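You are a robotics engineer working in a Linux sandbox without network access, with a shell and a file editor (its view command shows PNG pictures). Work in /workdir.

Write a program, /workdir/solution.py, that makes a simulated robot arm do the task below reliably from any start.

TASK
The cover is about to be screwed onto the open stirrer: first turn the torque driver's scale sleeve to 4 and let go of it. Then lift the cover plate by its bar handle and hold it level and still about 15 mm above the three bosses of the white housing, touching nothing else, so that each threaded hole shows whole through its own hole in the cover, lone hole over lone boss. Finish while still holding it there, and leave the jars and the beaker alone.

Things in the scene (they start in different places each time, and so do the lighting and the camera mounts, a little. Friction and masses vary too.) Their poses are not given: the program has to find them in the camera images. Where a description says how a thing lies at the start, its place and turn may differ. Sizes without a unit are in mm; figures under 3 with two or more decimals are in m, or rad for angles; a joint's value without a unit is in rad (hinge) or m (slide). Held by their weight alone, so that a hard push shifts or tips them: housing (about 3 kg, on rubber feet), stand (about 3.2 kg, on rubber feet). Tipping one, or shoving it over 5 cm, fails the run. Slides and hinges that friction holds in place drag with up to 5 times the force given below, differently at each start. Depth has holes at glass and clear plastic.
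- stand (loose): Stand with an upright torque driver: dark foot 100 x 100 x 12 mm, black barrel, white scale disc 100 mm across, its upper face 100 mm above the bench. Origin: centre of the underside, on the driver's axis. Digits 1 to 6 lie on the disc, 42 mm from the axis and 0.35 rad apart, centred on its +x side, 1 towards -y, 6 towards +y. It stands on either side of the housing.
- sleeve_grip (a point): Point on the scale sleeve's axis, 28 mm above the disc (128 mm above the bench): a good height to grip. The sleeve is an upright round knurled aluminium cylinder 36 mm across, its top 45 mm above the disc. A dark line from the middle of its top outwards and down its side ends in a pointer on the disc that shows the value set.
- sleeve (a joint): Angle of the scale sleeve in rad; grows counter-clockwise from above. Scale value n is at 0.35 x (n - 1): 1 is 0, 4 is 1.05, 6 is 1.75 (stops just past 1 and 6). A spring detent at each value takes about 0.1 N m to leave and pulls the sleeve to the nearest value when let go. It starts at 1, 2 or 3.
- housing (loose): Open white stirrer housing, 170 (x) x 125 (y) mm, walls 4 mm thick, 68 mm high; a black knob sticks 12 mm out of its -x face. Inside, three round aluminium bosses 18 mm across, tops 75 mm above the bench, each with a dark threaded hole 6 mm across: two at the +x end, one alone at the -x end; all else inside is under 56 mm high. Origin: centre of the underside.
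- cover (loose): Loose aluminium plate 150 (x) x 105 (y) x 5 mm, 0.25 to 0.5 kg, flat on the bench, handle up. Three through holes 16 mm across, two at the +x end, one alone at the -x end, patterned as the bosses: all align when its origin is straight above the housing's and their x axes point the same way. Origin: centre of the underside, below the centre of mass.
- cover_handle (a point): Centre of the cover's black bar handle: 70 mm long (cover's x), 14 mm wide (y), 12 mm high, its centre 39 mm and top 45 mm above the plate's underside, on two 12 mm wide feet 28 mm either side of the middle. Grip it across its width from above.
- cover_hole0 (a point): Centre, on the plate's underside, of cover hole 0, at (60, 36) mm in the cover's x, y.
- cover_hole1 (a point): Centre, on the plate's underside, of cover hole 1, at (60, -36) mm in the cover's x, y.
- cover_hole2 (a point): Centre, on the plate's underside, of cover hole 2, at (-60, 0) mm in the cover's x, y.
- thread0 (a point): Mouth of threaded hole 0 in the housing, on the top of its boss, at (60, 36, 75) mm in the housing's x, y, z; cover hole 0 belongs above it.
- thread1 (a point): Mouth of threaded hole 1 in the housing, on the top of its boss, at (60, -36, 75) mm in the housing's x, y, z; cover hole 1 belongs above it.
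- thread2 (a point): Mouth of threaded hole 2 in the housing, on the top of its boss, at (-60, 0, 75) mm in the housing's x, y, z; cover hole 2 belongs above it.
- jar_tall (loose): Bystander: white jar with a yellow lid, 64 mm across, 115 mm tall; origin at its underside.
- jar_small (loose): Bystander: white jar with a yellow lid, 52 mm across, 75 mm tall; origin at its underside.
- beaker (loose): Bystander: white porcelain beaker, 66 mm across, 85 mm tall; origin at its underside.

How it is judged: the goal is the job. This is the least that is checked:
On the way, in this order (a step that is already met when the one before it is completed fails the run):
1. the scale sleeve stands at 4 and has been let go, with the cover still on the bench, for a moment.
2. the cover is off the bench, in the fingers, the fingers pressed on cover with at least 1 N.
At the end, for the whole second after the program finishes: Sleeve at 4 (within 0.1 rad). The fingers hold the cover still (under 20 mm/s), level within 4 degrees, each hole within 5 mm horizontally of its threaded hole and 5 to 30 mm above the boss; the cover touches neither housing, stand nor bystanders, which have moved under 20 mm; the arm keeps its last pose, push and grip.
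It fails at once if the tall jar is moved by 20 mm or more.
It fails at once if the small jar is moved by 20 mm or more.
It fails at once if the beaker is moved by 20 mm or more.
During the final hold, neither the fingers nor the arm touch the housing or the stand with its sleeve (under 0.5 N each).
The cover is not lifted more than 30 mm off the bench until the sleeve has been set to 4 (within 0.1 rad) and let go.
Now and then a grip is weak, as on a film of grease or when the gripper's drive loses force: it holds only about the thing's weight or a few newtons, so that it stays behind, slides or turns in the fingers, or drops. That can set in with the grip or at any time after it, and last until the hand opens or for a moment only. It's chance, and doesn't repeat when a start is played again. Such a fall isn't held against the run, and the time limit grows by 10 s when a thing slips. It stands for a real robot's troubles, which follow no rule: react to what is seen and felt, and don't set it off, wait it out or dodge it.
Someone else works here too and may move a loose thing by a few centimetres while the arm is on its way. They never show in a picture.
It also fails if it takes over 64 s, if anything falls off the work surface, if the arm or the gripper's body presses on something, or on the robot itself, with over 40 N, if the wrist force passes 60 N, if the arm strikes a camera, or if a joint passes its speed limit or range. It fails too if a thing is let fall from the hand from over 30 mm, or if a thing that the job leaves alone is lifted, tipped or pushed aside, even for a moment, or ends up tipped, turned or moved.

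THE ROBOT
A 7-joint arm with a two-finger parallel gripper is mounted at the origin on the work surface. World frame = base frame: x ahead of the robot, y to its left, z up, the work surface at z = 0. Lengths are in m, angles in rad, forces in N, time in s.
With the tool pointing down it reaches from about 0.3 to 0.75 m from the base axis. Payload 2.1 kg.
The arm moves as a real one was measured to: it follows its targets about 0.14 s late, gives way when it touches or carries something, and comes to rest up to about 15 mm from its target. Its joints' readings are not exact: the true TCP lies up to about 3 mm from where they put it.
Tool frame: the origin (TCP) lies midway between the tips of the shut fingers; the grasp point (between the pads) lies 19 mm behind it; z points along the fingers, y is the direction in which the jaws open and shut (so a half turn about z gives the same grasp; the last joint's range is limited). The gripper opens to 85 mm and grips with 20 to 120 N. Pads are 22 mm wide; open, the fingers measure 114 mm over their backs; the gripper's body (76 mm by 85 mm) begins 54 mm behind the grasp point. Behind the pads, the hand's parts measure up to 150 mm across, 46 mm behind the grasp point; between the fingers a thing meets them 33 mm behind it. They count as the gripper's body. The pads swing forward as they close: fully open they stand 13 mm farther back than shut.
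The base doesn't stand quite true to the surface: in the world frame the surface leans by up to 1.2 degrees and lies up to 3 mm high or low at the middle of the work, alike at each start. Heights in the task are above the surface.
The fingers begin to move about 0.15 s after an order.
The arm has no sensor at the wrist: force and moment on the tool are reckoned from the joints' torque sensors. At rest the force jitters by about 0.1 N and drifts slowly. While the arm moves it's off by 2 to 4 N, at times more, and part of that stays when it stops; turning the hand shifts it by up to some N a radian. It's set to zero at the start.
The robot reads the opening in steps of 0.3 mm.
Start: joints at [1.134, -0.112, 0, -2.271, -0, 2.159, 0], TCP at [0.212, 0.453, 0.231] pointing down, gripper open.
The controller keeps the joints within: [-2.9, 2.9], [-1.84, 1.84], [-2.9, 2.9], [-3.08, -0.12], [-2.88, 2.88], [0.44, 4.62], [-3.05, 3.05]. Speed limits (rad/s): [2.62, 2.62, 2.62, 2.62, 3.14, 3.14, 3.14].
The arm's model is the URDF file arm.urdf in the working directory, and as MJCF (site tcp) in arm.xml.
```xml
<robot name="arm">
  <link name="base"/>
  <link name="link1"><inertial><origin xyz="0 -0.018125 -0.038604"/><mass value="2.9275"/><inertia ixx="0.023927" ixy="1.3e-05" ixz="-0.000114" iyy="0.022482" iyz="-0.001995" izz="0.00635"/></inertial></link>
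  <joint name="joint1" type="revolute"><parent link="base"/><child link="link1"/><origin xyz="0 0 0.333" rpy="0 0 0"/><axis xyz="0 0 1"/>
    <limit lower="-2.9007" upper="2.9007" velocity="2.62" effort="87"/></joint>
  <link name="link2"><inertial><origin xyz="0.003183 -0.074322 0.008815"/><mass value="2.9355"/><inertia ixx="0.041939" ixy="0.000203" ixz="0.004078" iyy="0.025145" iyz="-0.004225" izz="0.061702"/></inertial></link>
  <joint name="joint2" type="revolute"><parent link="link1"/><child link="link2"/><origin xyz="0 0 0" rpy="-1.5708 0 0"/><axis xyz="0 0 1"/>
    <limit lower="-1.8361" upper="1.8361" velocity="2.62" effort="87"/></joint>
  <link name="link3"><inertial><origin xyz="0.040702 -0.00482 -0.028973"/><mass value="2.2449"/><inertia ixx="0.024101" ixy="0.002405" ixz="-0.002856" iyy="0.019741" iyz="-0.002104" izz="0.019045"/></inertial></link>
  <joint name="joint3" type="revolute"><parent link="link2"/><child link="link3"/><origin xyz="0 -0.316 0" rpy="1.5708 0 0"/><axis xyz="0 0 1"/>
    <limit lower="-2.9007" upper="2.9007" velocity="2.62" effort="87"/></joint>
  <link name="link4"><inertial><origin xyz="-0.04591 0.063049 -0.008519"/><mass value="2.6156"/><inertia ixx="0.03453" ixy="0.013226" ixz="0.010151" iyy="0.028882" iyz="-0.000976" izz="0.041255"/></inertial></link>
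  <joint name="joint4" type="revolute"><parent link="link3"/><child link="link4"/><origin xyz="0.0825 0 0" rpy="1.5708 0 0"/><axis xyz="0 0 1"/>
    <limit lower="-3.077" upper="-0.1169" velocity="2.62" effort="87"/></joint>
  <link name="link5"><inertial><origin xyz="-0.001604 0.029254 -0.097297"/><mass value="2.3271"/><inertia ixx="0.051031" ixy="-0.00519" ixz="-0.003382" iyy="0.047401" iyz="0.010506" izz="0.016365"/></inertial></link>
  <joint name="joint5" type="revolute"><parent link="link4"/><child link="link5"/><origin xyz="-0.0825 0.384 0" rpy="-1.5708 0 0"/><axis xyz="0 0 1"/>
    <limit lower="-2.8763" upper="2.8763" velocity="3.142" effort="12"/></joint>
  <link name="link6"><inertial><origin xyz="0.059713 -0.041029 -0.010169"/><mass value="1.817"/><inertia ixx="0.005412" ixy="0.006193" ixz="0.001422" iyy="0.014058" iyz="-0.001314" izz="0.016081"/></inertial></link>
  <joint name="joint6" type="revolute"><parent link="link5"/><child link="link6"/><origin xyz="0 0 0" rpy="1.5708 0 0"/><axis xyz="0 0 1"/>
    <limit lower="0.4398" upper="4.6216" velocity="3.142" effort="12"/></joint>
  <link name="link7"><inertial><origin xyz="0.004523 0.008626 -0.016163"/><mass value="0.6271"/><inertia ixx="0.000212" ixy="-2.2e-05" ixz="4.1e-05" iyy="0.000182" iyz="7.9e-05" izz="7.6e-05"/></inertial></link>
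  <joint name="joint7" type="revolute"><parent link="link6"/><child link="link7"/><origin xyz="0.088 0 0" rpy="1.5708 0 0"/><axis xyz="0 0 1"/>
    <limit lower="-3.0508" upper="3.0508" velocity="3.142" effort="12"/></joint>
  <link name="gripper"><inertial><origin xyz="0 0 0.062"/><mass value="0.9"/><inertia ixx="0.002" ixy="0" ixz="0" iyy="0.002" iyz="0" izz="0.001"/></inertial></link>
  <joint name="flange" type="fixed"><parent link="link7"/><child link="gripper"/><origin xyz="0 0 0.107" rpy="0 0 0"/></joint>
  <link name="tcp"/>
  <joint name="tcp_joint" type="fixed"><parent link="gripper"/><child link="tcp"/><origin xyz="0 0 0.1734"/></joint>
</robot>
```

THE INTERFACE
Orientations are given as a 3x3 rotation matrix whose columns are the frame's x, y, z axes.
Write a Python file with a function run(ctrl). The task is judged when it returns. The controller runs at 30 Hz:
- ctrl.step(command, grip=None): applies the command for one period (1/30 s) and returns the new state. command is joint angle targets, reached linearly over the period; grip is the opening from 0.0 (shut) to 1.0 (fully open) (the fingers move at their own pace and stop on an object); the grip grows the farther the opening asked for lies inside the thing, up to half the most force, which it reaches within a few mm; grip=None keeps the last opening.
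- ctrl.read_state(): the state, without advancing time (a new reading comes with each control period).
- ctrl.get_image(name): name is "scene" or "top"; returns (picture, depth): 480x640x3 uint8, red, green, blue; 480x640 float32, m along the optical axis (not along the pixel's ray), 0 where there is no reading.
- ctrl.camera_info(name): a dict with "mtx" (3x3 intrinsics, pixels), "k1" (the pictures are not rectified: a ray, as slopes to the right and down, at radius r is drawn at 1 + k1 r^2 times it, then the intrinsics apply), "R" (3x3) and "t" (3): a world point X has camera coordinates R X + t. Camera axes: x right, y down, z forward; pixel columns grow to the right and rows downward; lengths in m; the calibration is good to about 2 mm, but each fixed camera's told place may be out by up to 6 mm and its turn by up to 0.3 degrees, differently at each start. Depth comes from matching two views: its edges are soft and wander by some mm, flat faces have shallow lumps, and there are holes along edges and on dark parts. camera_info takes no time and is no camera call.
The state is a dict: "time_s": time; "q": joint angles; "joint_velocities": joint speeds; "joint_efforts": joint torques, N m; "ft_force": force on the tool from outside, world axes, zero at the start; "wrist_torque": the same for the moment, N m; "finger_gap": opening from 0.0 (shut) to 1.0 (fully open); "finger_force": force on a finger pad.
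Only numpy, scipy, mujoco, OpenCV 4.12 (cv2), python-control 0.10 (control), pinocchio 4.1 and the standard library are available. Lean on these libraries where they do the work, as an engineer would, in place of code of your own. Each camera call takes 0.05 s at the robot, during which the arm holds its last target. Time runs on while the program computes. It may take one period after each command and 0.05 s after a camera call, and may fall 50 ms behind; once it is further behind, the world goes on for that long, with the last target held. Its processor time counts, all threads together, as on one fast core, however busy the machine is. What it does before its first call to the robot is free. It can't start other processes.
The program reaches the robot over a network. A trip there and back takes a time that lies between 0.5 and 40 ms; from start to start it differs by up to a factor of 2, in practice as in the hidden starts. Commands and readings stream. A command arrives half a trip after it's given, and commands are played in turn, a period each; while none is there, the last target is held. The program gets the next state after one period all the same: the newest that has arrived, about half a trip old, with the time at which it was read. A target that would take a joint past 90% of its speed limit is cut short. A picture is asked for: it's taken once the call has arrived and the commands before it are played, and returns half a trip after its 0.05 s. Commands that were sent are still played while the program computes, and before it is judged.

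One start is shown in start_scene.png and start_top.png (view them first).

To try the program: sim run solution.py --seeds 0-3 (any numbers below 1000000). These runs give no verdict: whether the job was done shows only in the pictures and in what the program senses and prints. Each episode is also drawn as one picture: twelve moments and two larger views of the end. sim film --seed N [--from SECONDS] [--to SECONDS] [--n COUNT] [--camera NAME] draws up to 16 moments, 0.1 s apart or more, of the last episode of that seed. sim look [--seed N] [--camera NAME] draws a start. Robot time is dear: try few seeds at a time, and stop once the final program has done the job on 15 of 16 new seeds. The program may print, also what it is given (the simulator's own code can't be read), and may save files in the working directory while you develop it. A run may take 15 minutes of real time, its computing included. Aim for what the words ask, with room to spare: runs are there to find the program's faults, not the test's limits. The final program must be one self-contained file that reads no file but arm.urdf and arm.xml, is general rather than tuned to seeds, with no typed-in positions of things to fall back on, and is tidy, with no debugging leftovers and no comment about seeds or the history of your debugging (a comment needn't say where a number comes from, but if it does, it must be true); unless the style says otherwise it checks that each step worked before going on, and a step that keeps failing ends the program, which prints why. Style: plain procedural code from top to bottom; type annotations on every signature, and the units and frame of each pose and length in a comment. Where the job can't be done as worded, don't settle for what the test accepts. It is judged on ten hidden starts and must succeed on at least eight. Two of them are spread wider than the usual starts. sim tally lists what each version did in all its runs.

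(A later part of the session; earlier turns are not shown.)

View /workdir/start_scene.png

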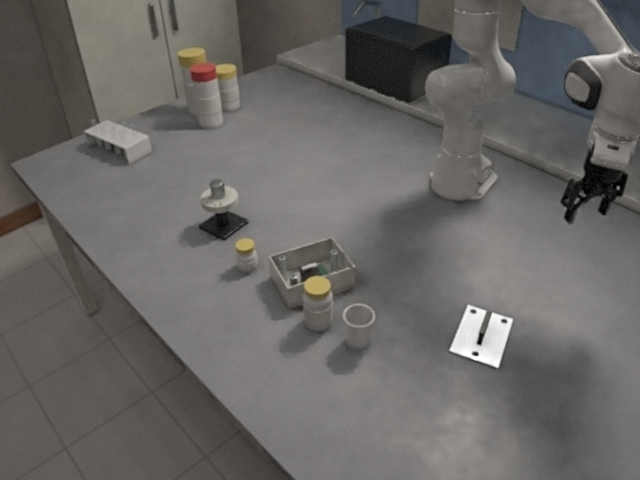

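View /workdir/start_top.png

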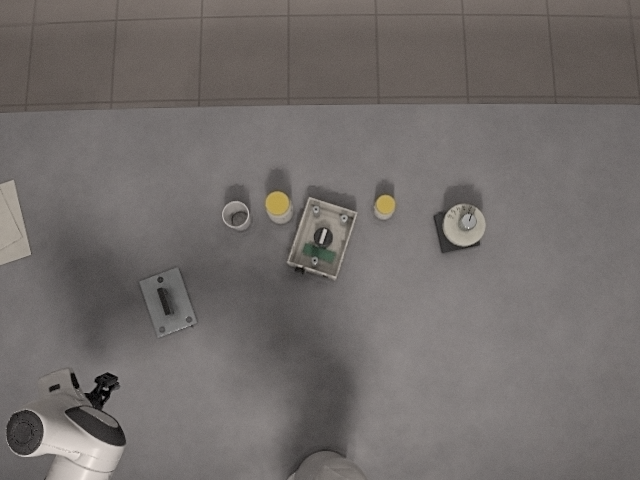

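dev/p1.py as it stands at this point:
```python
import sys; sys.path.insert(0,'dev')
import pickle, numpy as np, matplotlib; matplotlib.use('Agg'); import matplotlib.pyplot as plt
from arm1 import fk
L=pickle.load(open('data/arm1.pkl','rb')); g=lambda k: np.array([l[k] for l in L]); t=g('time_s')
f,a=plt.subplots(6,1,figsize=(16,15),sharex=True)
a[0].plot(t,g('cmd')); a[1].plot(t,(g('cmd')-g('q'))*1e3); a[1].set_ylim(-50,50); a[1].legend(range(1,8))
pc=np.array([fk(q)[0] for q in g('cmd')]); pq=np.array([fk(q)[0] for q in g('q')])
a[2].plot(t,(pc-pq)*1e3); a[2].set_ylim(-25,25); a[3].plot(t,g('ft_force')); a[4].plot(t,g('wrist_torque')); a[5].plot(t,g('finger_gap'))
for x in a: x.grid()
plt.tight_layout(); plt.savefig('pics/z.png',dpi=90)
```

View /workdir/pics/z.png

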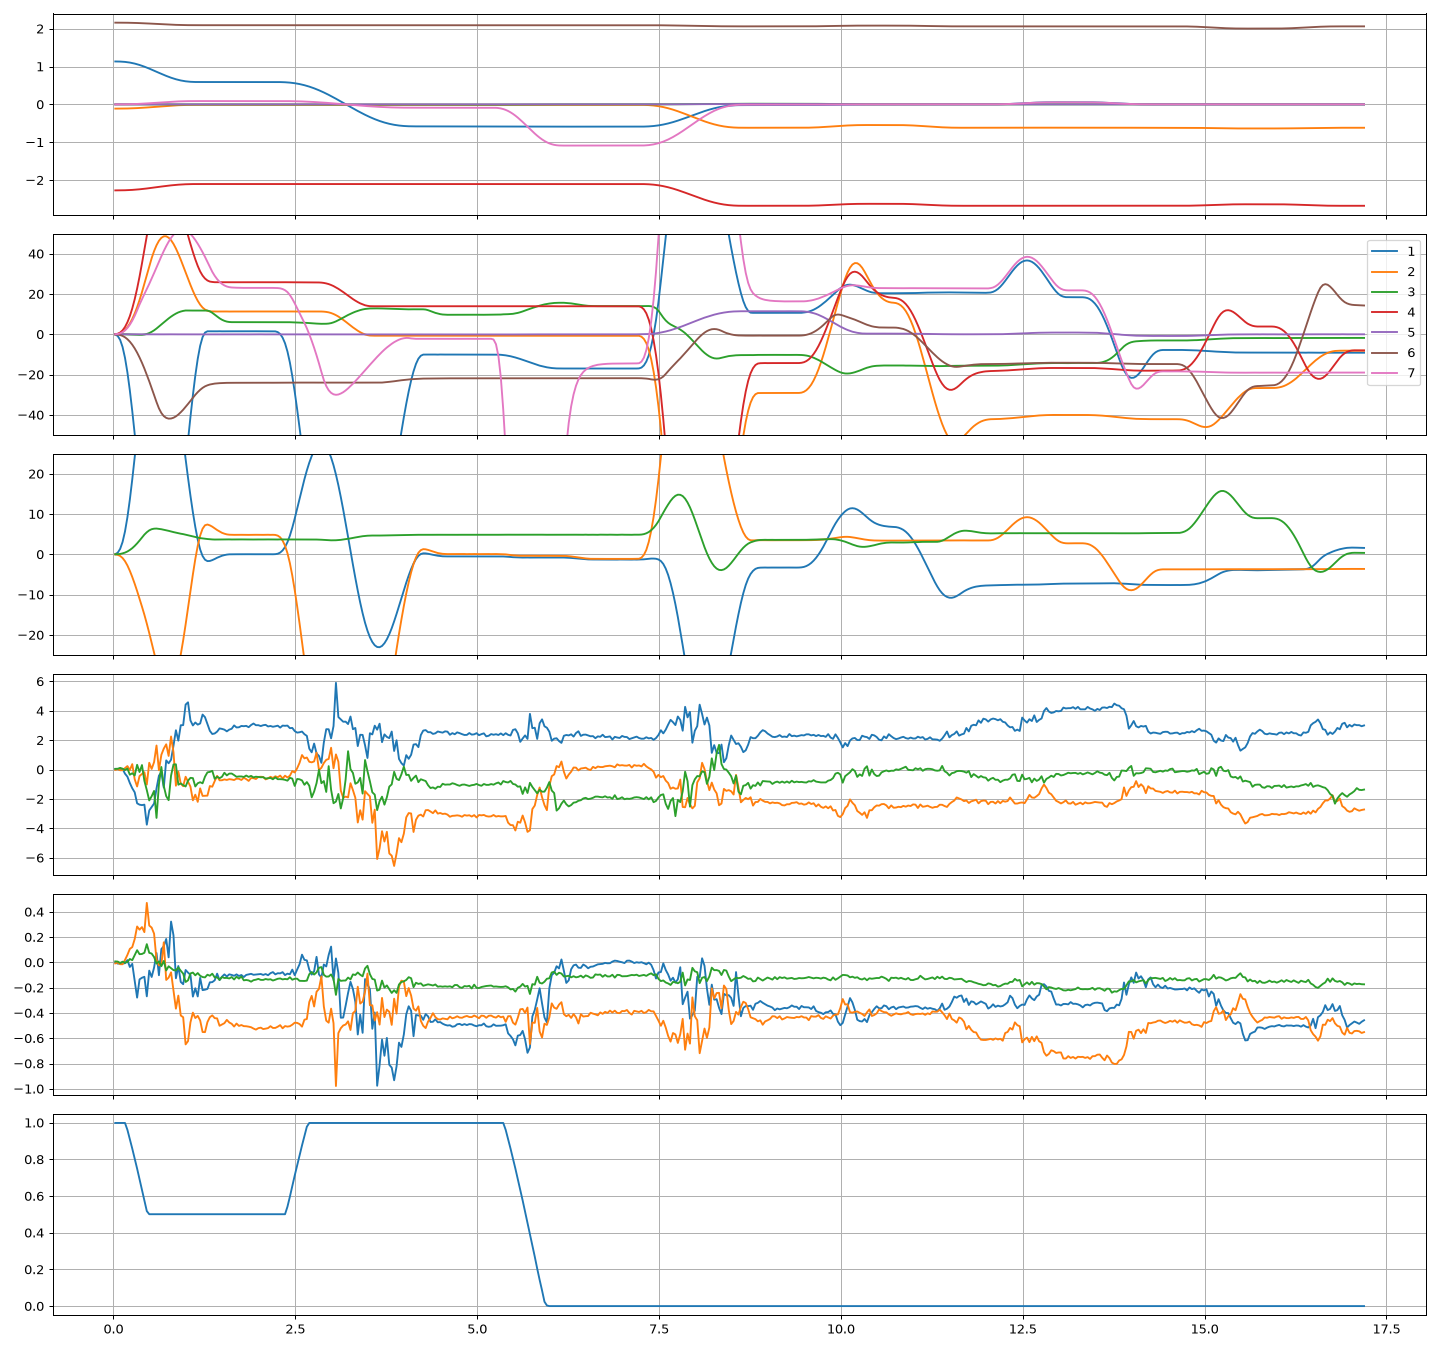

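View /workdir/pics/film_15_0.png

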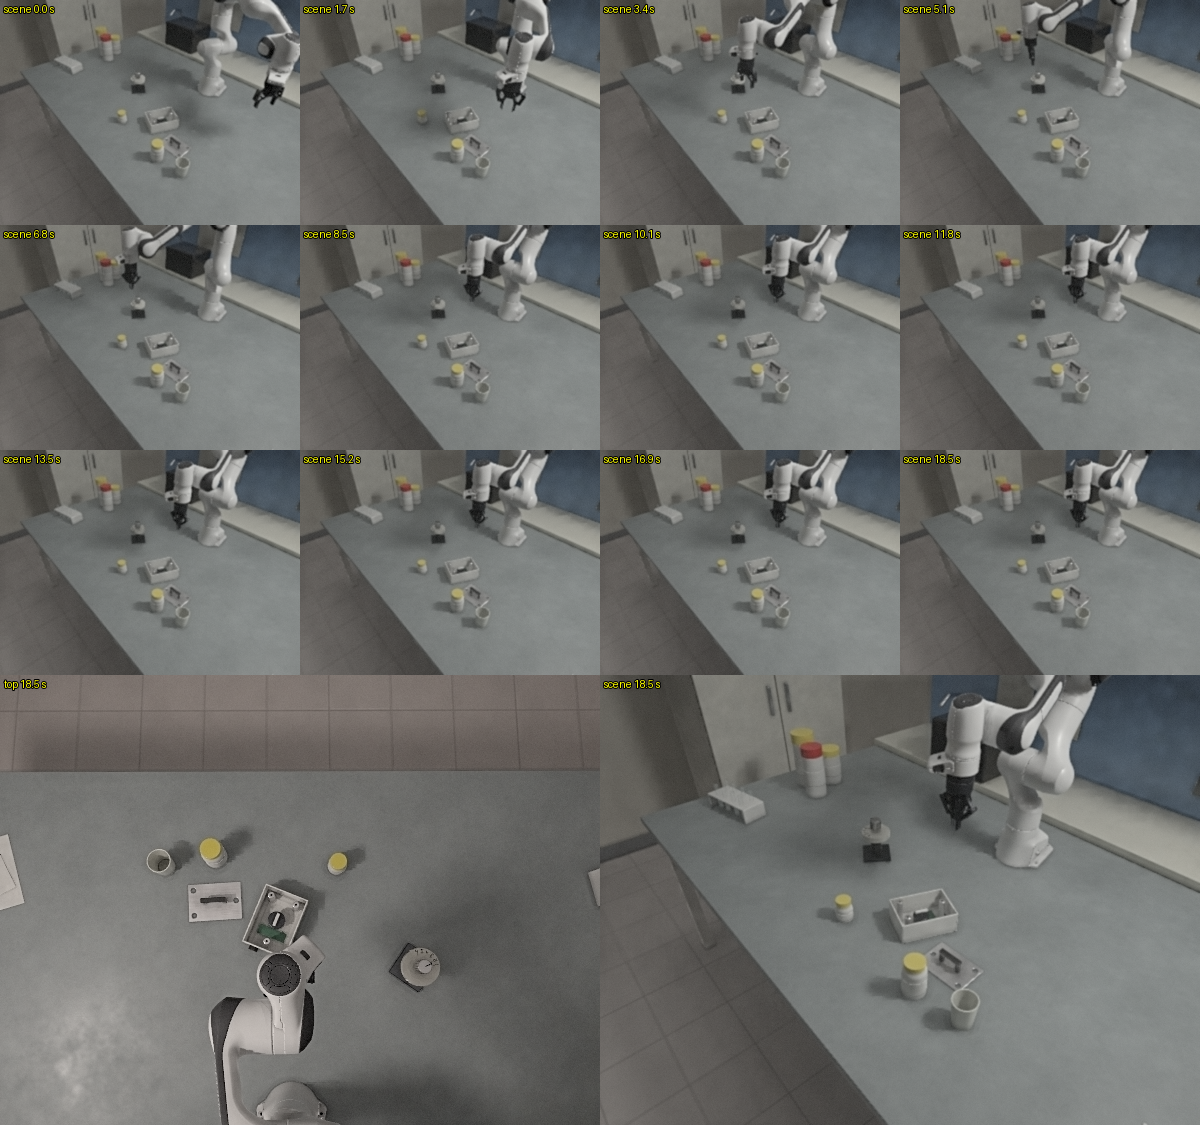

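```bash
cd /workdir; cat > dev/ident.py <<'E'
import pickle, numpy as np, mujoco
from scipy.optimize import least_squares
from scipy.interpolate import CubicSpline
np.set_printoptions(precision=3,suppress=True,linewidth=200)
L=pickle.load(open('data/arm1.pkl','rb')); g=lambda k: np.array([l[k] for l in L]); t=g('time_s'); q=g('q'); v=g('joint_velocities'); c=g('cmd')
print(t[:6],np.unique(np.diff(t).round(4)))
m=mujoco.MjModel.from_xml_path('arm.xml'); d=mujoco.MjData(m)
sp=CubicSpline(t,q); acc=sp(t,2); v=sp(t,1)
Js=[];Ma=[];G=[]
for i in range(len(t)):
    d.qpos[:]=q[i]; d.qvel[:]=0; mujoco.mj_forward(m,d); J=np.zeros((6,7)); mujoco.mj_jac(m,d,J[:3],J[3:],d.xpos[-1],m.nbody-1); Js.append(J)
    M=np.zeros(7); mujoco.mj_mulM(m,d,M,acc[i]); Ma.append(M); G.append(d.qfrc_bias.copy())
Js=np.array(Js);Ma=np.array(Ma);G=np.array(G)
Jt=np.einsum('nki,nkj->nij',Js[:,:3],Js[:,:3]); Jr=np.einsum('nki,nkj->nij',Js[:,3:],Js[:,3:])
mv=abs(v)>0.006
for Kx in (400,750):
 for dl in (0,0.01,.02,.03,.04,.06):
  cd=np.array([np.interp(t-dl,t,c[:,j]) for j in range(7)]).T
  K=Kx*Jt+15*Jr+np.diag([40,30,50,25,35,25,10]); D=37*Jt+2*Jr+np.diag([4,6,5,5,3,2,1])
  tau=np.einsum('nij,nj->ni',K,cd-q)-np.einsum('nij,nj->ni',D,v)-Ma
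  out=[]
  for j in (0,1,3,5,6):
    k=mv[:,j]; A=np.c_[np.sign(v[k,j]),np.ones(k.sum()),v[k,j]]; x=np.linalg.lstsq(A,tau[k,j],rcond=None)[0]; out.append(np.r_[x,(A@x-tau[k,j]).std()])
  print(Kx,dl,*out)
import matplotlib; matplotlib.use('Agg'); import matplotlib.pyplot as plt
f,a=plt.subplots(7,1,figsize=(16,15),sharex=True)
for Kx in (400,750):
  cd=np.array([np.interp(t-.02,t,c[:,j]) for j in range(7)]).T
  K=Kx*Jt+15*Jr+np.diag([40,30,50,25,35,25,10]); D=37*Jt+2*Jr+np.diag([4,6,5,5,3,2,1])
  tau=np.einsum('nij,nj->ni',K,cd-q)-np.einsum('nij,nj->ni',D,v)-Ma
  for j in range(7): a[j].plot(t,tau[:,j])
for j in range(7): a[j].plot(t,np.tanh(v[:,j]/.01),'k:'); a[j].plot(t,g('joint_efforts')[:,j]-G[:,j]-Ma[:,j],'g'); a[j].grid(); a[j].set_ylim(-3,3)
plt.tight_layout(); plt.savefig('pics/z.png',dpi=90)
E
python3 dev/ident.py
```

View /workdir/pics/z.png

```text
[0.025 0.058 0.092 0.125 0.158 0.192] [0.033 0.033]
400 0 [ 0.935 -0.394  5.878  0.89 ] [ 1.314 -1.469  1.468  0.515] [0.811 0.658 2.905 0.294] [0.53  0.008 1.382 0.152] [0.339 0.148 0.768 0.295]
400 0.01 [ 0.905 -0.31   4.471  0.653] [ 1.304 -1.441  1.121  0.448] [0.795 0.657 2.499 0.254] [0.519 0.015 1.217 0.12 ] [0.353 0.128 0.558 0.213]
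400 0.02 [ 0.874 -0.227  3.065  0.435] [ 1.294 -1.413  0.774  0.388] [0.779 0.657 2.094 0.221] [0.508 0.023 1.052 0.089] [0.366 0.107 0.349 0.131]
400 0.03 [ 0.843 -0.143  1.658  0.287] [ 1.285 -1.384  0.427  0.339] [0.762 0.656 1.688 0.197] [0.497 0.03  0.887 0.059] [0.38  0.086 0.139 0.049]
400 0.04 [ 0.822 -0.062  0.218  0.301] [ 1.276 -1.357  0.068  0.307] [0.745 0.655 1.266 0.188] [0.486 0.037 0.727 0.033] [ 0.396  0.064 -0.077  0.031]
400 0.06 [ 0.789  0.097 -2.696  0.601] [ 1.26  -1.303 -0.661  0.301] [0.711 0.653 0.405 0.207] [0.462 0.05  0.413 0.053] [ 0.428  0.02  -0.516  0.183]
750 0 [ 1.128 -0.744 18.929  2.825] [ 1.759 -2.537  3.674  1.375] [1.346 1.234 7.479 0.56 ] [ 0.809 -0.039 -0.244  0.923] [0.339 0.148 0.768 0.295]
750 0.01 [ 1.082 -0.628 16.655  2.424] [ 1.744 -2.489  3.236  1.259] [1.319 1.23  6.89  0.509] [ 0.791 -0.026 -0.443  0.862] [0.353 0.128 0.558 0.213]
750 0.02 [ 1.036 -0.512 14.38   2.027] [ 1.729 -2.44   2.798  1.144] [1.293 1.226 6.301 0.465] [ 0.772 -0.013 -0.641  0.801] [0.366 0.107 0.349 0.131]
750 0.03 [ 0.989 -0.396 12.106  1.637] [ 1.714 -2.392  2.36   1.032] [1.267 1.222 5.712 0.432] [ 0.754 -0.001 -0.84   0.74 ] [0.38  0.086 0.139 0.049]
750 0.04 [ 0.959 -0.284  9.778  1.301] [ 1.7   -2.344  1.909  0.928] [1.239 1.217 5.099 0.407] [ 0.734  0.012 -1.013  0.678] [ 0.396  0.064 -0.077  0.031]
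750 0.06 [ 0.913 -0.062  5.068  0.732] [ 1.675 -2.25   0.992  0.737] [1.183 1.207 3.847 0.393] [ 0.694  0.036 -1.334  0.555] [ 0.428  0.02  -0.516  0.183]
```

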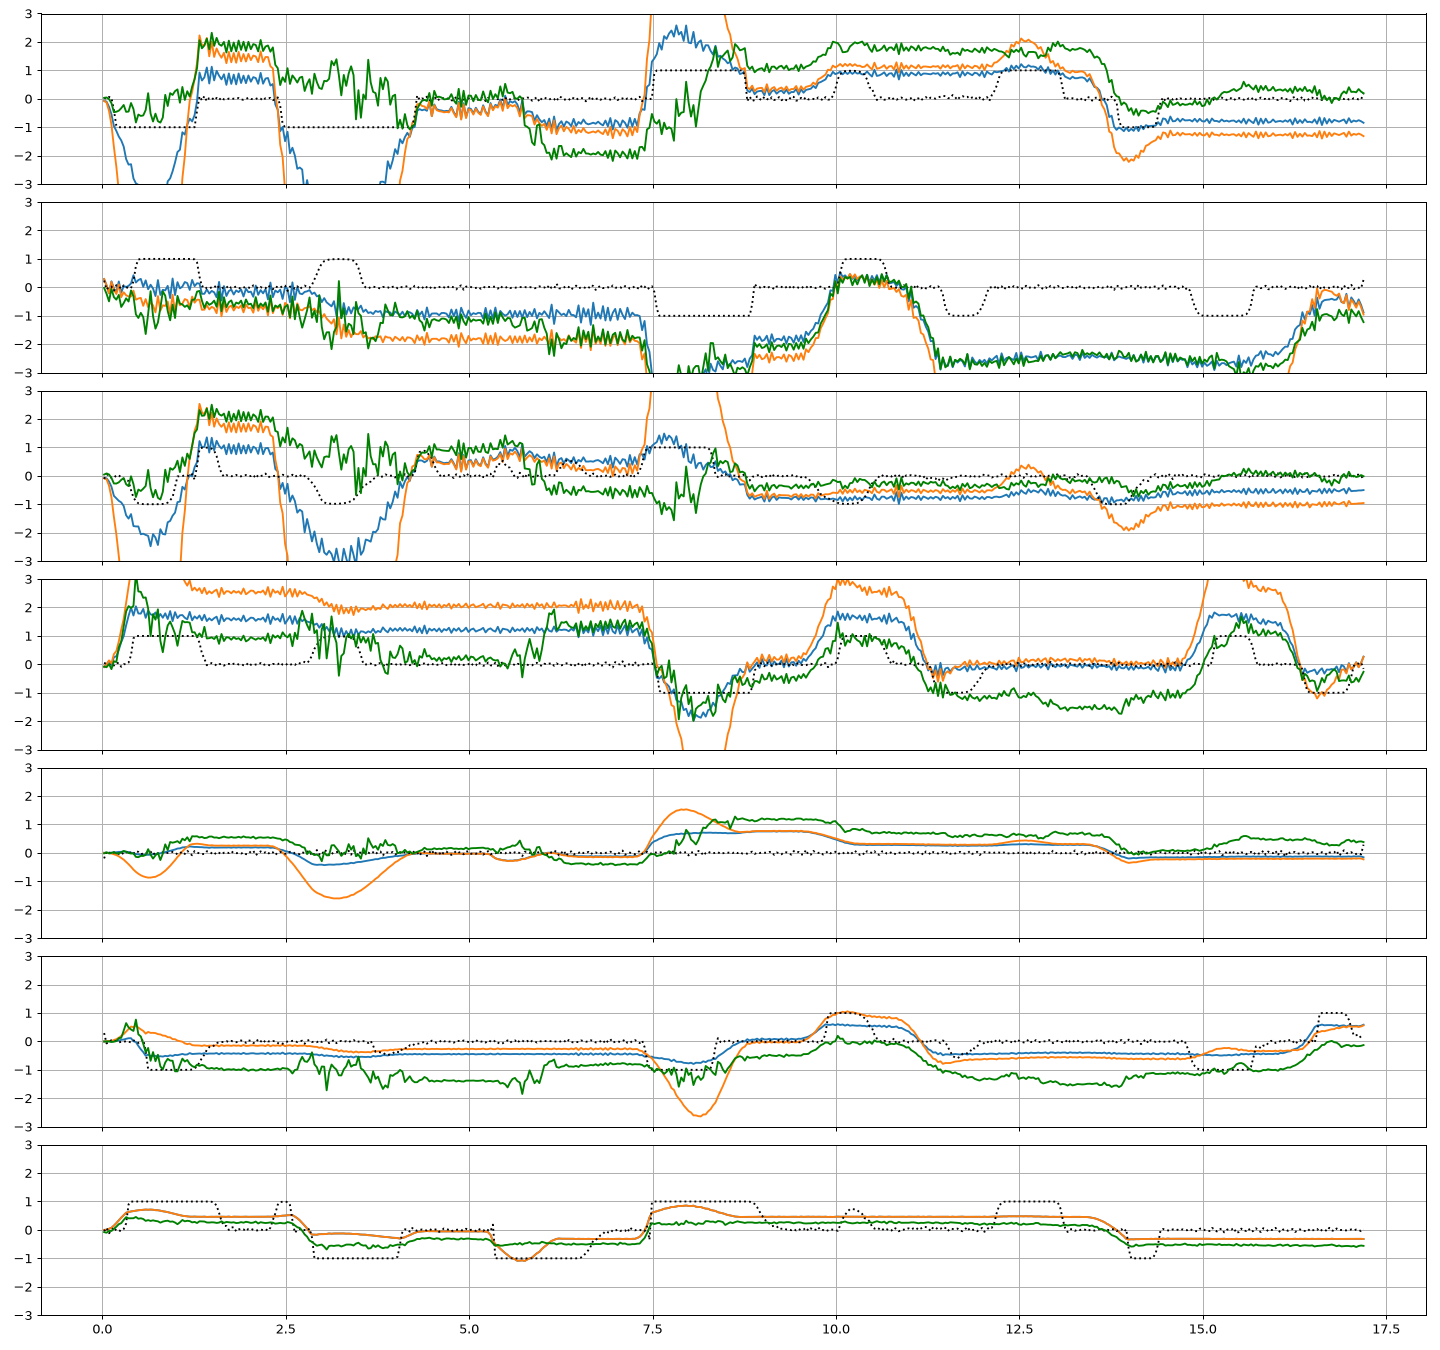

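```bash
cd /workdir/dev; cat > motion.py <<'E'

# ---------------------------------------------------------------- the arm

PERIOD = 1 / 30  # s
FULL_OPENING = 0.085  # m
GRASP_BEHIND_TCP = 0.019  # m
JOINT_LOW = np.array([-2.8, -1.74, -2.8, -3.0, -2.78, 0.54, -2.93])  # rad, inside the real limits
JOINT_HIGH = np.array([2.8, 1.74, 2.8, -0.22, 2.78, 4.52, 2.93])
JOINT_SPEED = np.array([1.3, 1.3, 1.3, 1.3, 1.6, 1.6, 2.0])  # rad/s, planned peak
# How the arm follows its targets, fitted to recorded motion: springs and dampers at the flange
# (N/m, N m/rad; per speed) and at the joints, dry friction and a steady torque error (N m).
FLANGE_SPRING, FLANGE_DAMPER = np.repeat([400.0, 15.0], 3), np.repeat([37.0, 2.0], 3)
JOINT_SPRING = np.array([40.0, 30.0, 50.0, 25.0, 35.0, 25.0, 10.0])
JOINT_DAMPER = np.array([4.0, 6.0, 5.0, 5.0, 3.0, 2.0, 1.0])
FRICTION = np.array([0.82, 1.27, 0.8, 0.75, 0.8, 0.48, 0.39])
TORQUE_ERROR = np.array([0.0, -1.35, 0.0, 0.65, 0.0, 0.0, 0.06])
DOWNWARD = np.diag([1.0, -1.0, -1.0, 1.0])  # turns a z-up frame into a hand pointing down


@dataclass
class Robot:
    ctrl: Any
    model: mujoco.MjModel
    data: mujoco.MjData
    bench: Array  # bench frame in the world frame
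    cameras: list[Camera]  # top, scene
    state: dict[str, Any]
    path: list[Array]  # the last three planned joint positions, rad, newest last
    trim: Array  # learnt joint torque error, N m
    opening: float = FULL_OPENING  # m, as ordered
    load: float = 0.0  # N, weight carried


def hand_pose(robot: Robot, joints: Array) -> Array:
    """Hand frame (tool axes at the grasp point) in the bench frame at these joint angles (rad)."""
    robot.data.qpos[:] = joints
    mujoco.mj_kinematics(robot.model, robot.data)
    tcp = robot.data.site("tcp")
    pose = np.eye(4)
    pose[:3, :3] = tcp.xmat.reshape(3, 3)
    pose[:3, 3] = tcp.xpos - GRASP_BEHIND_TCP * pose[:3, 2]
    return np.linalg.inv(robot.bench) @ pose


def hand_now(robot: Robot) -> Array:
    """Hand pose (bench frame) by the latest joint readings."""
    return hand_pose(robot, robot.state["q"])


def jacobian_at(robot: Robot, point: Array) -> Array:
    """World-frame Jacobian of a point (m, world frame) on the hand, at the joints last posed."""
    jacobian = np.zeros((6, 7))
    mujoco.mj_comPos(robot.model, robot.data)
    mujoco.mj_jac(robot.model, robot.data, jacobian[:3], jacobian[3:], point, robot.model.body("gripper").id)
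    return jacobian


def solve_joints(robot: Robot, goal: Array, joints: Array) -> Array:
    """Joint angles (rad) near the given ones for a hand pose (bench frame), the elbow kept upright."""
    elbow = 0.003 * np.eye(7)[2]
    for _ in range(30):
        hand = robot.bench @ hand_pose(robot, joints)
        error = difference(robot.bench @ goal, hand)
        system = np.vstack([jacobian_at(robot, hand[:3, 3]), elbow, 0.002 * np.eye(7)])
        step = lsq_linear(system, np.r_[error, -elbow @ joints, np.zeros(7)],
                          (JOINT_LOW - joints, JOINT_HIGH - joints), method="bvls").x
        joints = joints + step / max(1.0, np.abs(step).max() / 0.3)
        if np.abs(step).max() < 1e-3:
            break
    if np.abs(error).max() > 0.003:
        raise StepFailed(f"the hand cannot reach {goal[:3, 3].round(3)}")
    return joints


def servo(robot: Robot, joints: Array, firm: bool = True) -> None:
    """One period towards the next planned joint angles (rad). The target sent leads them by what the
    soft arm needs against damping, inertia, friction and load; if firm, also against its error."""
    before, last = robot.path[-2:]
    speed = (joints - last) / PERIOD
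    acceleration = (joints - 2 * last + before) / PERIOD ** 2
    error = np.clip(before - robot.state["q"], -0.02, 0.02) * firm
    hand_pose(robot, joints)
    flange = jacobian_at(robot, robot.data.body("gripper").xpos)
    spring = flange.T * FLANGE_SPRING @ flange + np.diag(JOINT_SPRING)
    damper = flange.T * FLANGE_DAMPER @ flange + np.diag(JOINT_DAMPER)
    inertial = np.zeros(7)
    mujoco.mj_crb(robot.model, robot.data)
    mujoco.mj_mulM(robot.model, robot.data, inertial, acceleration)
    if np.abs(speed).max() < 0.15:
        robot.trim = np.clip(robot.trim + 2.0 * PERIOD * spring @ error, TORQUE_ERROR - 2 * FRICTION,
                             TORQUE_ERROR + 2 * FRICTION)
    friction = 0.8 * FRICTION * np.clip(speed / 0.01 + error / 0.0015, -1, 1)
    weight = robot.load * jacobian_at(robot, robot.data.site("tcp").xpos)[2]
    torque = damper @ speed + inertial + friction + robot.trim + weight
    target = joints + 0.5 * error + np.linalg.solve(spring, torque)
    robot.state = robot.ctrl.step(np.clip(target, JOINT_LOW - 0.07, JOINT_HIGH + 0.07), robot.opening / FULL_OPENING)
    robot.path = [before, last, joints]


def plan(robot: Robot, goal: Array, speed: float) -> Array:
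    """Joint angles (rad), one row per period, that take the hand to goal (bench frame) on an arc about
    the base at up to speed (m/s), turning it the way round that the last joint allows."""
    start = hand_pose(robot, robot.path[-1])
    radii = np.hypot(*np.array([start[:2, 3], goal[:2, 3]]).T)
    bearings = np.arctan2([start[1, 3], goal[1, 3]], [start[0, 3], goal[0, 3]])
    turn = wrap(yaw_of(goal) - yaw_of(start))
    if abs(turn) > 0.5:
        last_joint = robot.path[-1][6] + bearings[1] - bearings[0] - turn
        turn += last_joint - wrap(last_joint)
    lean = difference(nudged(goal, np.r_[0, 0, 0, -turn * UP]), start)[3:]
    distance = np.linalg.norm(goal[:3, 3] - start[:3, 3])
    shares = np.linspace(0, 1, 3 + int(distance / 0.06 + abs(turn) / 0.4))
    knots = [robot.path[-1]]
    for share in shares[1:]:
        pose = nudged(nudged(start, np.r_[0, 0, 0, share * lean]), np.r_[0, 0, 0, share * turn * UP])
        ends = np.array([1 - share, share])
        pose[:3, 3] = polar(ends @ radii, ends @ bearings, ends @ [start[2, 3], goal[2, 3]])
        knots.append(solve_joints(robot, pose, knots[-1]))
    rates = np.abs(np.diff(knots, axis=0)).max(axis=0) * (len(shares) - 1)  # rad per whole path
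    duration = max(1.875 * distance / speed, 1.875 * (rates / JOINT_SPEED).max(),
                   0.3 + 1.6 * np.sqrt(distance), 0.3 + 0.6 * np.sqrt(rates.max()))
    time = np.linspace(0, 1, int(duration / PERIOD) + 1)[1:]
    return CubicSpline(shares, knots)(time ** 3 * (10 - 15 * time + 6 * time ** 2))


def settle(robot: Robot, tolerance: float, patience: float) -> None:
    """Hold the planned pose until the hand is still and within tolerance (m) of it, or for patience (s)."""
    goal = hand_pose(robot, robot.path[-1])
    for _ in range(round(patience / PERIOD)):
        previous = hand_now(robot)
        servo(robot, robot.path[-1])
        hand = hand_now(robot)
        if separation(goal, hand) < tolerance and separation(previous, hand) < 0.15 * tolerance:
            break


def separation(first: Array, second: Array) -> float:
    """How far (m) two poses are apart, a turn counted at the 70 mm radius of the cover's holes."""
    change = difference(first, second)
    return float(np.linalg.norm(change[:3]) + 0.07 * np.linalg.norm(change[3:]))
E
cat > localsim.py <<'E'
import numpy as np, mujoco
class Local:
    def __init__(s,delay=0.04,fs=1.,bias=0.,seed=0,load=0):
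        r=np.random.default_rng(seed); s.m=m=mujoco.MjModel.from_xml_path('/workdir/arm.xml'); m.opt.timestep=1/600; m.opt.gravity[:]=0
        m.dof_frictionloss[:]=np.array([0.82,1.27,.8,.75,.8,.48,.39])*fs; m.opt.noslip_iterations=3
        m.dof_solimp[:,:2]=0.999; m.dof_solref[:,0]=0.004
        s.b=np.array([0,-1.35,0,.65,0,0,.06])+bias*r.normal(size=7)*[1,1,1,1,.3,.3,.2]
        s.d=mujoco.MjData(m); s.d.qpos[:]=[1.134,-.112,0,-2.271,0,2.159,0]; s.T=[0.];s.C=[s.d.qpos.copy()]; s.delay=delay; s.load=load
    def read_state(s): return dict(q=s.d.qpos+np.random.normal(size=7)*1e-5,time_s=s.d.time,ft_force=np.zeros(3),finger_gap=1.)
    def step(s,c,g=None):
        c=s.C[-1]+np.clip(c-s.C[-1],-.078,.078)
        s.T.append(s.T[-1]+1/30); s.C.append(c.copy()); m,d=s.m,s.d; T=s.T[-6:];C=np.array(s.C[-6:])
        for _ in range(20):
            mujoco.mj_step1(m,d); J=np.zeros((6,7)); mujoco.mj_jac(m,d,J[:3],J[3:],d.xpos[-1],m.nbody-1)
            cd=np.array([np.interp(d.time-s.delay,T,C[:,j]) for j in range(7)])
            K=J.T*np.repeat([400,15],3)@J+np.diag([40,30,50,25,35,25,10]); D=J.T*np.repeat([37,2],3)@J+np.diag([4,6,5,5,3,2,1])
            d.qfrc_applied[:]=K@(cd-d.qpos)-D@d.qvel+d.qfrc_bias-s.b-s.load*J[2]; mujoco.mj_step2(m,d)
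        return s.read_state()
E
cat > t2.py <<'E'
import numpy as np, mujoco, time
src=open('vision.py').read()+'\nfrom scipy.optimize import lsq_linear\nfrom scipy.interpolate import CubicSpline\nclass StepFailed(Exception): pass\n'+open('motion.py').read()
exec(src)
from localsim import Local
np.set_printoptions(precision=2,suppress=True,linewidth=200)
for delay,fs,bias,load in ((.04,1,0,0),(.02,.8,.3,0),(.07,.8,.3,1.2),(.07,1.25,.3,-1.2),(.04,.7,.3,0)):
    c=Local(delay,fs,bias,load=load); m=mujoco.MjModel.from_xml_path('../arm.xml'); s=c.read_state()
    r=Robot(c,m,mujoco.MjData(m),np.eye(4),[],s,[s['q']]*3,TORQUE_ERROR.copy()); print(delay,fs)
    for p,y,pt,sp in (([.45,-.3,.2],-.5,0,.6),([.45,-.3,.13],-.5,0,.2),([.45,-.3,.13],.5,0,.2),([.45,-.3,.22],.5,0,.6),([.55,.3,.1],np.pi+.5,-.26,.6),([.55,.3,.04],np.pi+.5,-.26,.2),([.55,.3,.18],np.pi+.5,-.26,.3),([.5,0,.18],0,-.26,.4),([.5,0,.13],0,-.26,.2),([.502,0.001,.13],0.01,-.26,.2),([.5,0.003,.13],0.0,-.26,.2)):
        g=make_pose(np.array(p),y,pt)@DOWNWARD; t0=time.process_time(); P=plan(r,g,sp); tp=time.process_time()-t0; t0=c.d.time; mx=0
        for q in P:
            servo(r,q); mx=max(mx,np.linalg.norm((hand_now(r)-hand_pose(r,r.path[-2]))[:3,3]))
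        t1=c.d.time; e0=separation(g,hand_now(r)); settle(r,.001,1.5)
        print('  plan %.3f move %.2f settle %.2f maxerr %.1f end %.1f'%(tp,t1-t0,c.d.time-t1,mx*1e3,e0*1e3),difference(g,hand_now(r))*1e3, r.path[-1] if delay==.04 and fs==1 else '')
E
OMP_NUM_THREADS=1 python3 t2.py
```

```text
0.04 1
  plan 0.015 move 2.47 settle 0.27 maxerr 3.7 end 1.3 [ 0.13 -0.89 -0.25 -0.37 -0.55  0.37] [-0.59  0.07 -0.   -2.19  0.    2.26 -0.09]
  plan 0.002 move 0.70 settle 0.53 maxerr 3.8 end 3.1 [ 0.04 -0.32 -0.13 -0.21 -0.28  0.84] [-0.59  0.19 -0.   -2.24 -0.    2.43 -0.09]
  plan 0.003 move 0.93 settle 0.03 maxerr 0.3 end 0.8 [ 0.23 -0.05 -0.13 -0.21 -0.29 -7.02] [-0.59  0.19  0.   -2.24 -0.    2.43 -1.09]
  plan 0.002 move 0.77 settle 0.53 maxerr 4.8 end 1.8 [-0.02  0.12  0.26 -0.19 -0.25 -1.15] [-0.59  0.04  0.   -2.17 -0.    2.21 -1.09]
  plan 0.010 move 12.40 settle 0.03 maxerr 1.2 end 0.2 [ 0.06 -0.02  0.06 -0.17  0.61  0.91] [ 0.94  0.71 -0.55 -1.58  0.36  1.91  2.93]
  plan 0.003 move 0.67 settle 0.53 maxerr 4.0 end 3.9 [-0.4  -0.35 -0.06  0.3   1.65  0.72] [ 0.89  0.79 -0.47 -1.58  0.36  2.01  2.93]
  plan 0.003 move 0.87 settle 0.50 maxerr 5.5 end 1.3 [ 0.2  -0.18  0.15 -1.   -1.63  1.38] [ 1.01  0.63 -0.66 -1.52  0.35  1.76  2.93]
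  plan 0.008 move 11.43 settle 0.03 maxerr 0.9 end 0.6 [-0.21 -0.43  0.07  0.47 -0.76 -0.71] [ 0.   -0.13 -0.   -2.59 -0.    2.72  0.  ]
  plan 0.002 move 0.63 settle 0.93 maxerr 4.0 end 2.3 [-0.11 -0.17 -0.81  0.22  2.01 -0.05] [-0.   -0.   -0.   -2.61 -0.    2.87  0.  ]
  plan 0.001 move 0.37 settle 0.70 maxerr 1.5 end 1.5 [ 0.26  0.87 -0.1   0.17  0.72 -0.17] [ 0.    0.    0.   -2.61  0.01  2.87 -0.01]
  plan 0.001 move 0.37 settle 0.47 maxerr 1.1 end 1.2 [-0.55  0.03  0.66 -0.45 -1.26 -0.7 ] [ 0.01 -0.    0.   -2.61 -0.01  2.87  0.01]
0.02 0.8
  plan 0.015 move 2.47 settle 0.03 maxerr 6.6 end 0.6 [ 0.04 -0.57  0.04 -0.42 -0.59 -0.84] 
  plan 0.002 move 0.70 settle 0.43 maxerr 3.8 end 1.7 [-0.14 -0.31  0.06 -0.46 -0.66 -0.65] 
  plan 0.003 move 0.93 settle 0.03 maxerr 0.4 end 0.5 [ 0.17  0.15  0.06 -0.45 -0.66 -3.24] 
  plan 0.002 move 0.77 settle 0.40 maxerr 4.4 end 0.8 [ 0.14  0.16 -0.25  0.13  0.21 -0.3 ] 
  plan 0.011 move 12.40 settle 0.03 maxerr 1.2 end 0.2 [-0.04  0.1  -0.06 -0.09  0.68  0.67] 
  plan 0.002 move 0.67 settle 0.43 maxerr 4.0 end 2.0 [ 0.07  0.    0.02  0.69 -0.46  0.63] 
  plan 0.003 move 0.87 settle 0.33 maxerr 5.5 end 0.3 [ 0.2  -0.02  0.27 -0.3  -0.82  1.18] 
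  plan 0.008 move 11.43 settle 0.03 maxerr 0.6 end 0.5 [-0.21 -0.4   0.03  0.18 -0.61 -0.21] 
  plan 0.002 move 0.63 settle 0.50 maxerr 2.8 end 1.8 [ 0.41 -0.18  0.09  0.1  -0.8   0.18] 
  plan 0.001 move 0.37 settle 0.10 maxerr 1.0 end 1.1 [-0.31  0.74 -0.32  0.13  1.26  0.42] 
  plan 0.001 move 0.37 settle 0.03 maxerr 0.8 end 0.5 [ 0.4   0.06  0.15  0.   -0.89  0.29] 
0.07 0.8
  plan 0.014 move 2.47 settle 0.83 maxerr 19.0 end 1.5 [ 0.4  -0.09  0.74 -0.88 -1.32  0.88] 
  plan 0.002 move 0.70 settle 1.30 maxerr 8.9 end 6.0 [ 0.05  0.13 -0.07 -0.07 -0.1   0.76] 
  plan 0.003 move 0.93 settle 0.23 maxerr 0.2 end 1.5 [ 0.04  0.14 -0.09 -0.06 -0.06  1.55] 
  plan 0.002 move 0.77 settle 1.27 maxerr 9.3 end 5.7 [-0.06  0.2  -0.13  0.38  0.56  0.26] 
  plan 0.010 move 12.40 settle 0.03 maxerr 1.8 end 0.7 [-0.32 -0.35 -0.31 -0.52  1.45  0.66] 
  plan 0.002 move 0.67 settle 1.30 maxerr 7.3 end 6.5 [ 0.23 -0.11  0.22 -0.53 -0.52  1.49] 
  plan 0.003 move 0.87 settle 1.27 maxerr 11.6 end 4.5 [-0.29  0.53 -0.34  0.59  0.67  0.66] 
  plan 0.008 move 11.43 settle 0.03 maxerr 1.4 end 0.2 [-0.14  0.01  0.07  0.59 -0.38 -0.27] 
  plan 0.002 move 0.63 settle 0.87 maxerr 7.5 end 5.1 [-0.24 -0.05  0.2   0.22  0.31 -0.02] 
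  plan 0.001 move 0.37 settle 0.13 maxerr 1.1 end 1.0 [-0.22  0.26 -0.75 -0.11  0.62 -1.51] 
  plan 0.001 move 0.37 settle 0.10 maxerr 1.1 end 0.4 [ 0.5  -0.62  0.18 -0.25 -0.3   1.07] 
0.07 1.25
  plan 0.015 move 2.47 settle 0.47 maxerr 21.0 end 3.1 [ 0.21 -0.71 -0.61 -0.13 -0.19  0.44] 
  plan 0.002 move 0.70 settle 1.50 maxerr 9.9 end 5.5 [-0.62  0.12 -0.65  1.03  1.58  0.67] 
  plan 0.003 move 0.93 settle 1.13 maxerr 1.1 end 2.2 [ 0.07  0.72 -0.47  0.74  1.13 -1.03] 
  plan 0.002 move 0.77 settle 1.50 maxerr 14.0 end 3.0 [ 0.64  0.33  0.7  -1.03 -1.54 -0.16] 
  plan 0.011 move 12.40 settle 0.03 maxerr 2.8 end 0.5 [ 0.05 -0.23 -0.25 -0.35  1.52  2.42] 
  plan 0.002 move 0.67 settle 0.67 maxerr 9.4 end 6.4 [-0.35 -0.09 -0.73  0.89  1.61  0.91] 
  plan 0.003 move 0.87 settle 0.67 maxerr 15.1 end 4.3 [ 0.19 -0.29  0.33 -1.99 -2.75  2.78] 
  plan 0.008 move 11.43 settle 0.03 maxerr 2.9 end 0.4 [-0.24 -0.13  0.15  0.71 -0.67 -0.63] 
  plan 0.002 move 0.63 settle 0.33 maxerr 9.4 end 2.6 [-0.39 -0.19 -0.25  0.39  6.01 -0.62] 
  plan 0.001 move 0.37 settle 1.17 maxerr 1.7 end 1.9 [ 0.24  0.68 -0.41  0.46  1.28 -1.69] 
  plan 0.001 move 0.37 settle 1.50 maxerr 1.8 end 2.1 [-0.49 -0.59  0.76 -0.48 -1.44 -1.04] 
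0.04 0.7
  plan 0.015 move 2.47 settle 0.03 maxerr 2.6 end 0.3 [ 0.11  0.02  0.17 -0.17 -0.27 -0.96] 
  plan 0.002 move 0.70 settle 1.00 maxerr 4.1 end 3.5 [-0.41  0.33 -0.67  1.02  1.53 -0.96] 
  plan 0.003 move 0.93 settle 0.17 maxerr 0.8 end 1.3 [-0.35  0.24 -0.6   0.84  1.29  2.65] 
  plan 0.002 move 0.77 settle 0.97 maxerr 4.1 end 2.5 [ 0.41 -0.23  0.7  -1.15 -1.71  0.6 ] 
  plan 0.010 move 12.40 settle 0.03 maxerr 1.2 end 0.4 [-0.18 -0.03 -0.32 -0.09  0.51  0.19] 
  plan 0.002 move 0.67 settle 0.80 maxerr 4.3 end 3.6 [-0.08 -0.23 -0.4  -1.45  0.31  1.18] 
  plan 0.003 move 0.87 settle 0.77 maxerr 4.6 end 1.7 [ 0.1   0.52  0.44  1.37 -1.09  0.81] 
  plan 0.008 move 11.43 settle 0.03 maxerr 0.8 end 0.6 [-0.16 -0.51  0.12 -0.13 -0.53 -0.46] 
  plan 0.002 move 0.63 settle 0.80 maxerr 3.9 end 3.7 [-0.29 -0.12 -0.56 -0.13  1.68  0.32] 
  plan 0.001 move 0.37 settle 0.03 maxerr 0.7 end 0.7 [-0.29  0.41  0.17  0.11 -0.7  -1.04] 
  plan 0.001 move 0.37 settle 0.27 maxerr 1.0 end 1.1 [-0.4   0.15  0.08  0.17  0.49 -0.19]
```

```bash
cd /workdir/dev; python3 - <<'E'
s=open('motion.py').read()
s=s.replace("-2.93]","-2.97]").replace("2.93]","2.97]")
s=s.replace('''def solve_joints(robot: Robot, goal: Array, joints: Array) -> Array:
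    """Joint angles (rad) near the given ones for a hand pose (bench frame), the elbow kept upright."""
    elbow = 0.003 * np.eye(7)[2]
''','''def solve_joints(robot: Robot, goal: Array, joints: Array, swing: float) -> Array:
    """Joint angles (rad) near the given ones for a hand pose (bench frame), with the third joint,
    which swings the elbow, as near to swing (rad) as the limits allow."""
    elbow = 0.005 * np.eye(7)[2]
''').replace("np.r_[error, -elbow @ joints, np.zeros(7)]","np.r_[error, elbow @ (swing - joints), np.zeros(7)]")
s=s.replace('''    if abs(turn) > 0.5:
        last_joint = robot.path[-1][6] + bearings[1] - bearings[0] - turn
        turn += last_joint - wrap(last_joint)
''','''    guess = robot.path[-1] + (bearings[1] - bearings[0]) * np.array([1, 0, 0, 0, 0, 0, 1])
    guess[6] -= turn
    if abs(turn) > 0.5 and abs(guess[6]) > np.pi:
        turn += guess[6] - wrap(guess[6])
        guess[6] = wrap(guess[6])
    swings = [robot.path[-1][2], solve_joints(robot, goal, np.clip(guess, JOINT_LOW, JOINT_HIGH), 0.0)[2]]
''').replace("knots.append(solve_joints(robot, pose, knots[-1]))","knots.append(solve_joints(robot, pose, knots[-1], ends @ swings))")
s=s.replace('''def servo(robot: Robot, joints: Array, firm: bool = True) -> None:''','''def servo(robot: Robot, joints: Array, speed: Array = STILL, acceleration: Array = STILL,
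          firm: bool = True) -> None:''').replace('''    before, last = robot.path[-2:]
    speed = (joints - last) / PERIOD
    acceleration = (joints - 2 * last + before) / PERIOD ** 2
    error = np.clip(before - robot.state["q"], -0.02, 0.02) * firm
''','''    due = 0.4 * robot.path[0] + 0.6 * robot.path[1]  # where the plan was when the state was read
    error = np.clip(due - robot.state["q"], -0.02, 0.02) * firm
''').replace("robot.path = [before, last, joints]","robot.path = [*robot.path[1:], joints]")
s=s.replace("DOWNWARD =","STILL = np.zeros(7)\nDOWNWARD =").replace("JOINT_LOW - 0.07, JOINT_HIGH + 0.07","JOINT_LOW - 0.06, JOINT_HIGH + 0.06")
s=s.replace("np.linspace(0, 1, int(duration / PERIOD) + 1)[1:]","np.linspace(0, 1, int(duration / PERIOD) + 1)")
s+='''

def timed(route: Array) -> list[tuple[Array, Array, Array]]:
    """Each period's joint angles (rad) with their speeds (rad/s) and accelerations (rad/s^2)."""
    speeds = np.gradient(route, PERIOD, axis=0)
    return list(zip(route, speeds, np.gradient(speeds, PERIOD, axis=0)))[1:]
'''
open('motion.py','w').write(s)
s=open('t2.py').read().replace("for q in P:","for q in timed(P):").replace("servo(r,q)","servo(r,*q)").replace("((.04,1,0,0),(.02,.8,.3,0),(.07,.8,.3,1.2),(.07,1.25,.3,-1.2),(.04,.7,.3,0))","((.04,1,0,0),(.06,.8,.3,1.2),(.055,1.25,.3,-1.2))")
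open('t2.py','w').write(s)
E
OMP_NUM_THREADS=1 python3 t2.py
```

```text
0.04 1
  plan 0.012 move 2.47 settle 0.13 maxerr 6.8 end 1.2 [ 0.37 -0.76 -0.32 -0.4  -0.56  1.07] [-0.59  0.07 -0.   -2.19  0.    2.26 -0.09]
  plan 0.002 move 0.70 settle 0.07 maxerr 2.2 end 0.9 [-0.44 -0.22 -0.44 -0.22 -0.3   0.68] [-0.59  0.19 -0.   -2.24 -0.    2.43 -0.09]
  plan 0.003 move 0.93 settle 0.03 maxerr 0.7 end 0.8 [-0.41 -0.24 -0.37 -0.14 -0.23  1.12] [-0.59  0.19  0.   -2.24 -0.    2.43 -1.09]
  plan 0.002 move 0.77 settle 0.37 maxerr 3.8 end 1.6 [-0.48 -0.18  0.74  0.43  0.65  0.23] [-0.59  0.04  0.   -2.17 -0.    2.21 -1.09]
  plan 0.012 move 4.47 settle 0.03 maxerr 3.7 end 0.9 [-0.11  0.47 -0.33 -0.98  0.12 -2.15] [ 0.86  0.68 -0.45 -1.58  0.29  1.93  2.97]
  plan 0.003 move 0.67 settle 0.20 maxerr 2.6 end 1.4 [-0.29  0.42 -0.54  2.11 -0.56 -1.95] [ 0.82  0.77 -0.39 -1.59  0.29  2.03  2.97]
  plan 0.003 move 0.87 settle 0.37 maxerr 4.3 end 1.8 [-0.19 -0.5   0.61 -2.34 -0.38 -0.13] [ 0.93  0.6  -0.54 -1.52  0.28  1.77  2.97]
  plan 0.008 move 4.67 settle 0.03 maxerr 1.1 end 0.4 [-0.22  0.06  0.04  0.71 -1.58  1.16] [ 0.   -0.13 -0.   -2.59 -0.    2.72  0.  ]
  plan 0.002 move 0.63 settle 0.10 maxerr 3.0 end 1.6 [ 0.4   0.05 -0.84  0.37 -0.21  0.73] [ 0.   -0.   -0.   -2.61 -0.    2.87  0.  ]
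  plan 0.001 move 0.37 settle 0.33 maxerr 1.4 end 1.5 [ 0.43  0.76 -0.27  0.53  0.35  1.06] [ 0.    0.    0.   -2.61  0.01  2.87 -0.01]
  plan 0.001 move 0.37 settle 0.43 maxerr 1.1 end 1.3 [-0.49  0.21  0.68 -0.41 -1.42 -0.73] [ 0.01 -0.    0.   -2.61 -0.01  2.87  0.01]
0.06 0.8
  plan 0.010 move 2.47 settle 1.00 maxerr 15.0 end 1.5 [ 0.47 -0.15  0.69 -1.04 -1.54  0.89] 
  plan 0.002 move 0.70 settle 0.80 maxerr 5.5 end 1.1 [-0.34  0.39 -0.71  0.79  1.19  0.81] 
  plan 0.003 move 0.93 settle 0.20 maxerr 0.8 end 1.2 [-0.26  0.31 -0.62  0.66  1.01 -2.83] 
  plan 0.002 move 0.77 settle 0.07 maxerr 6.8 end 0.6 [ 0.39 -0.1  -0.44 -0.11 -0.16 -1.54] 
  plan 0.012 move 4.47 settle 0.03 maxerr 5.8 end 0.5 [ 0.04 -0.03  0.43 -0.07  0.19 -0.31] 
  plan 0.002 move 0.67 settle 0.30 maxerr 4.4 end 1.4 [ 0.03 -0.13 -0.32 -0.17  0.39 -0.71] 
  plan 0.003 move 0.87 settle 0.07 maxerr 7.5 end 0.9 [ 0.02 -0.21 -0.83 -1.31 -0.12  0.52] 
  plan 0.008 move 4.67 settle 0.03 maxerr 2.7 end 0.2 [-0.12  0.14  0.02  0.04 -0.72 -0.18] 
  plan 0.002 move 0.63 settle 0.07 maxerr 4.3 end 0.5 [ 0.34  0.08  0.82  0.18 -0.62 -0.32] 
  plan 0.001 move 0.37 settle 0.30 maxerr 1.2 end 1.3 [ 0.24  0.45  0.07  0.29 -0.95 -0.29] 
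  plan 0.001 move 0.37 settle 0.07 maxerr 0.6 end 0.6 [ 0.03 -0.55  0.05 -0.2  -0.15  0.15] 
0.055 1.25
  plan 0.010 move 2.47 settle 0.87 maxerr 14.3 end 3.0 [ 0.15 -0.79 -0.53 -0.2  -0.27  0.32] 
  plan 0.002 move 0.70 settle 1.50 maxerr 5.5 end 1.4 [-0.58  0.11  0.75 -0.82 -1.22  0.61] 
  plan 0.003 move 0.93 settle 0.20 maxerr 0.9 end 1.0 [-0.35  0.23  0.6  -0.69 -1.05 -3.37] 
  plan 0.002 move 0.77 settle 0.13 maxerr 6.7 end 1.2 [ 0.06 -0.04  0.5   3.04  4.56 -3.34] 
  plan 0.012 move 4.47 settle 0.33 maxerr 8.0 end 1.9 [ 0.02  0.77 -0.35 -1.11  0.11 -1.73] 
  plan 0.002 move 0.67 settle 0.43 maxerr 5.9 end 2.0 [-0.2   0.51  0.18  4.77 -0.56 -2.91] 
  plan 0.003 move 0.87 settle 1.50 maxerr 9.2 end 3.9 [-0.73 -0.56  0.19 -1.65  0.86 -0.61] 
  plan 0.008 move 4.67 settle 0.03 maxerr 2.2 end 0.6 [ 0.04 -0.04  0.17  2.05 -4.05  2.33] 
  plan 0.002 move 0.63 settle 1.30 maxerr 6.7 end 3.0 [ 0.86 -0.01 -0.3   0.3  -0.34  0.24] 
  plan 0.002 move 0.37 settle 0.03 maxerr 0.9 end 0.8 [ 0.31  0.62 -0.04  0.41  0.43  0.28] 
  plan 0.002 move 0.37 settle 1.50 maxerr 2.8 end 3.1 [-0.53  0.1   0.96 -0.25 -1.94 -0.22]
```

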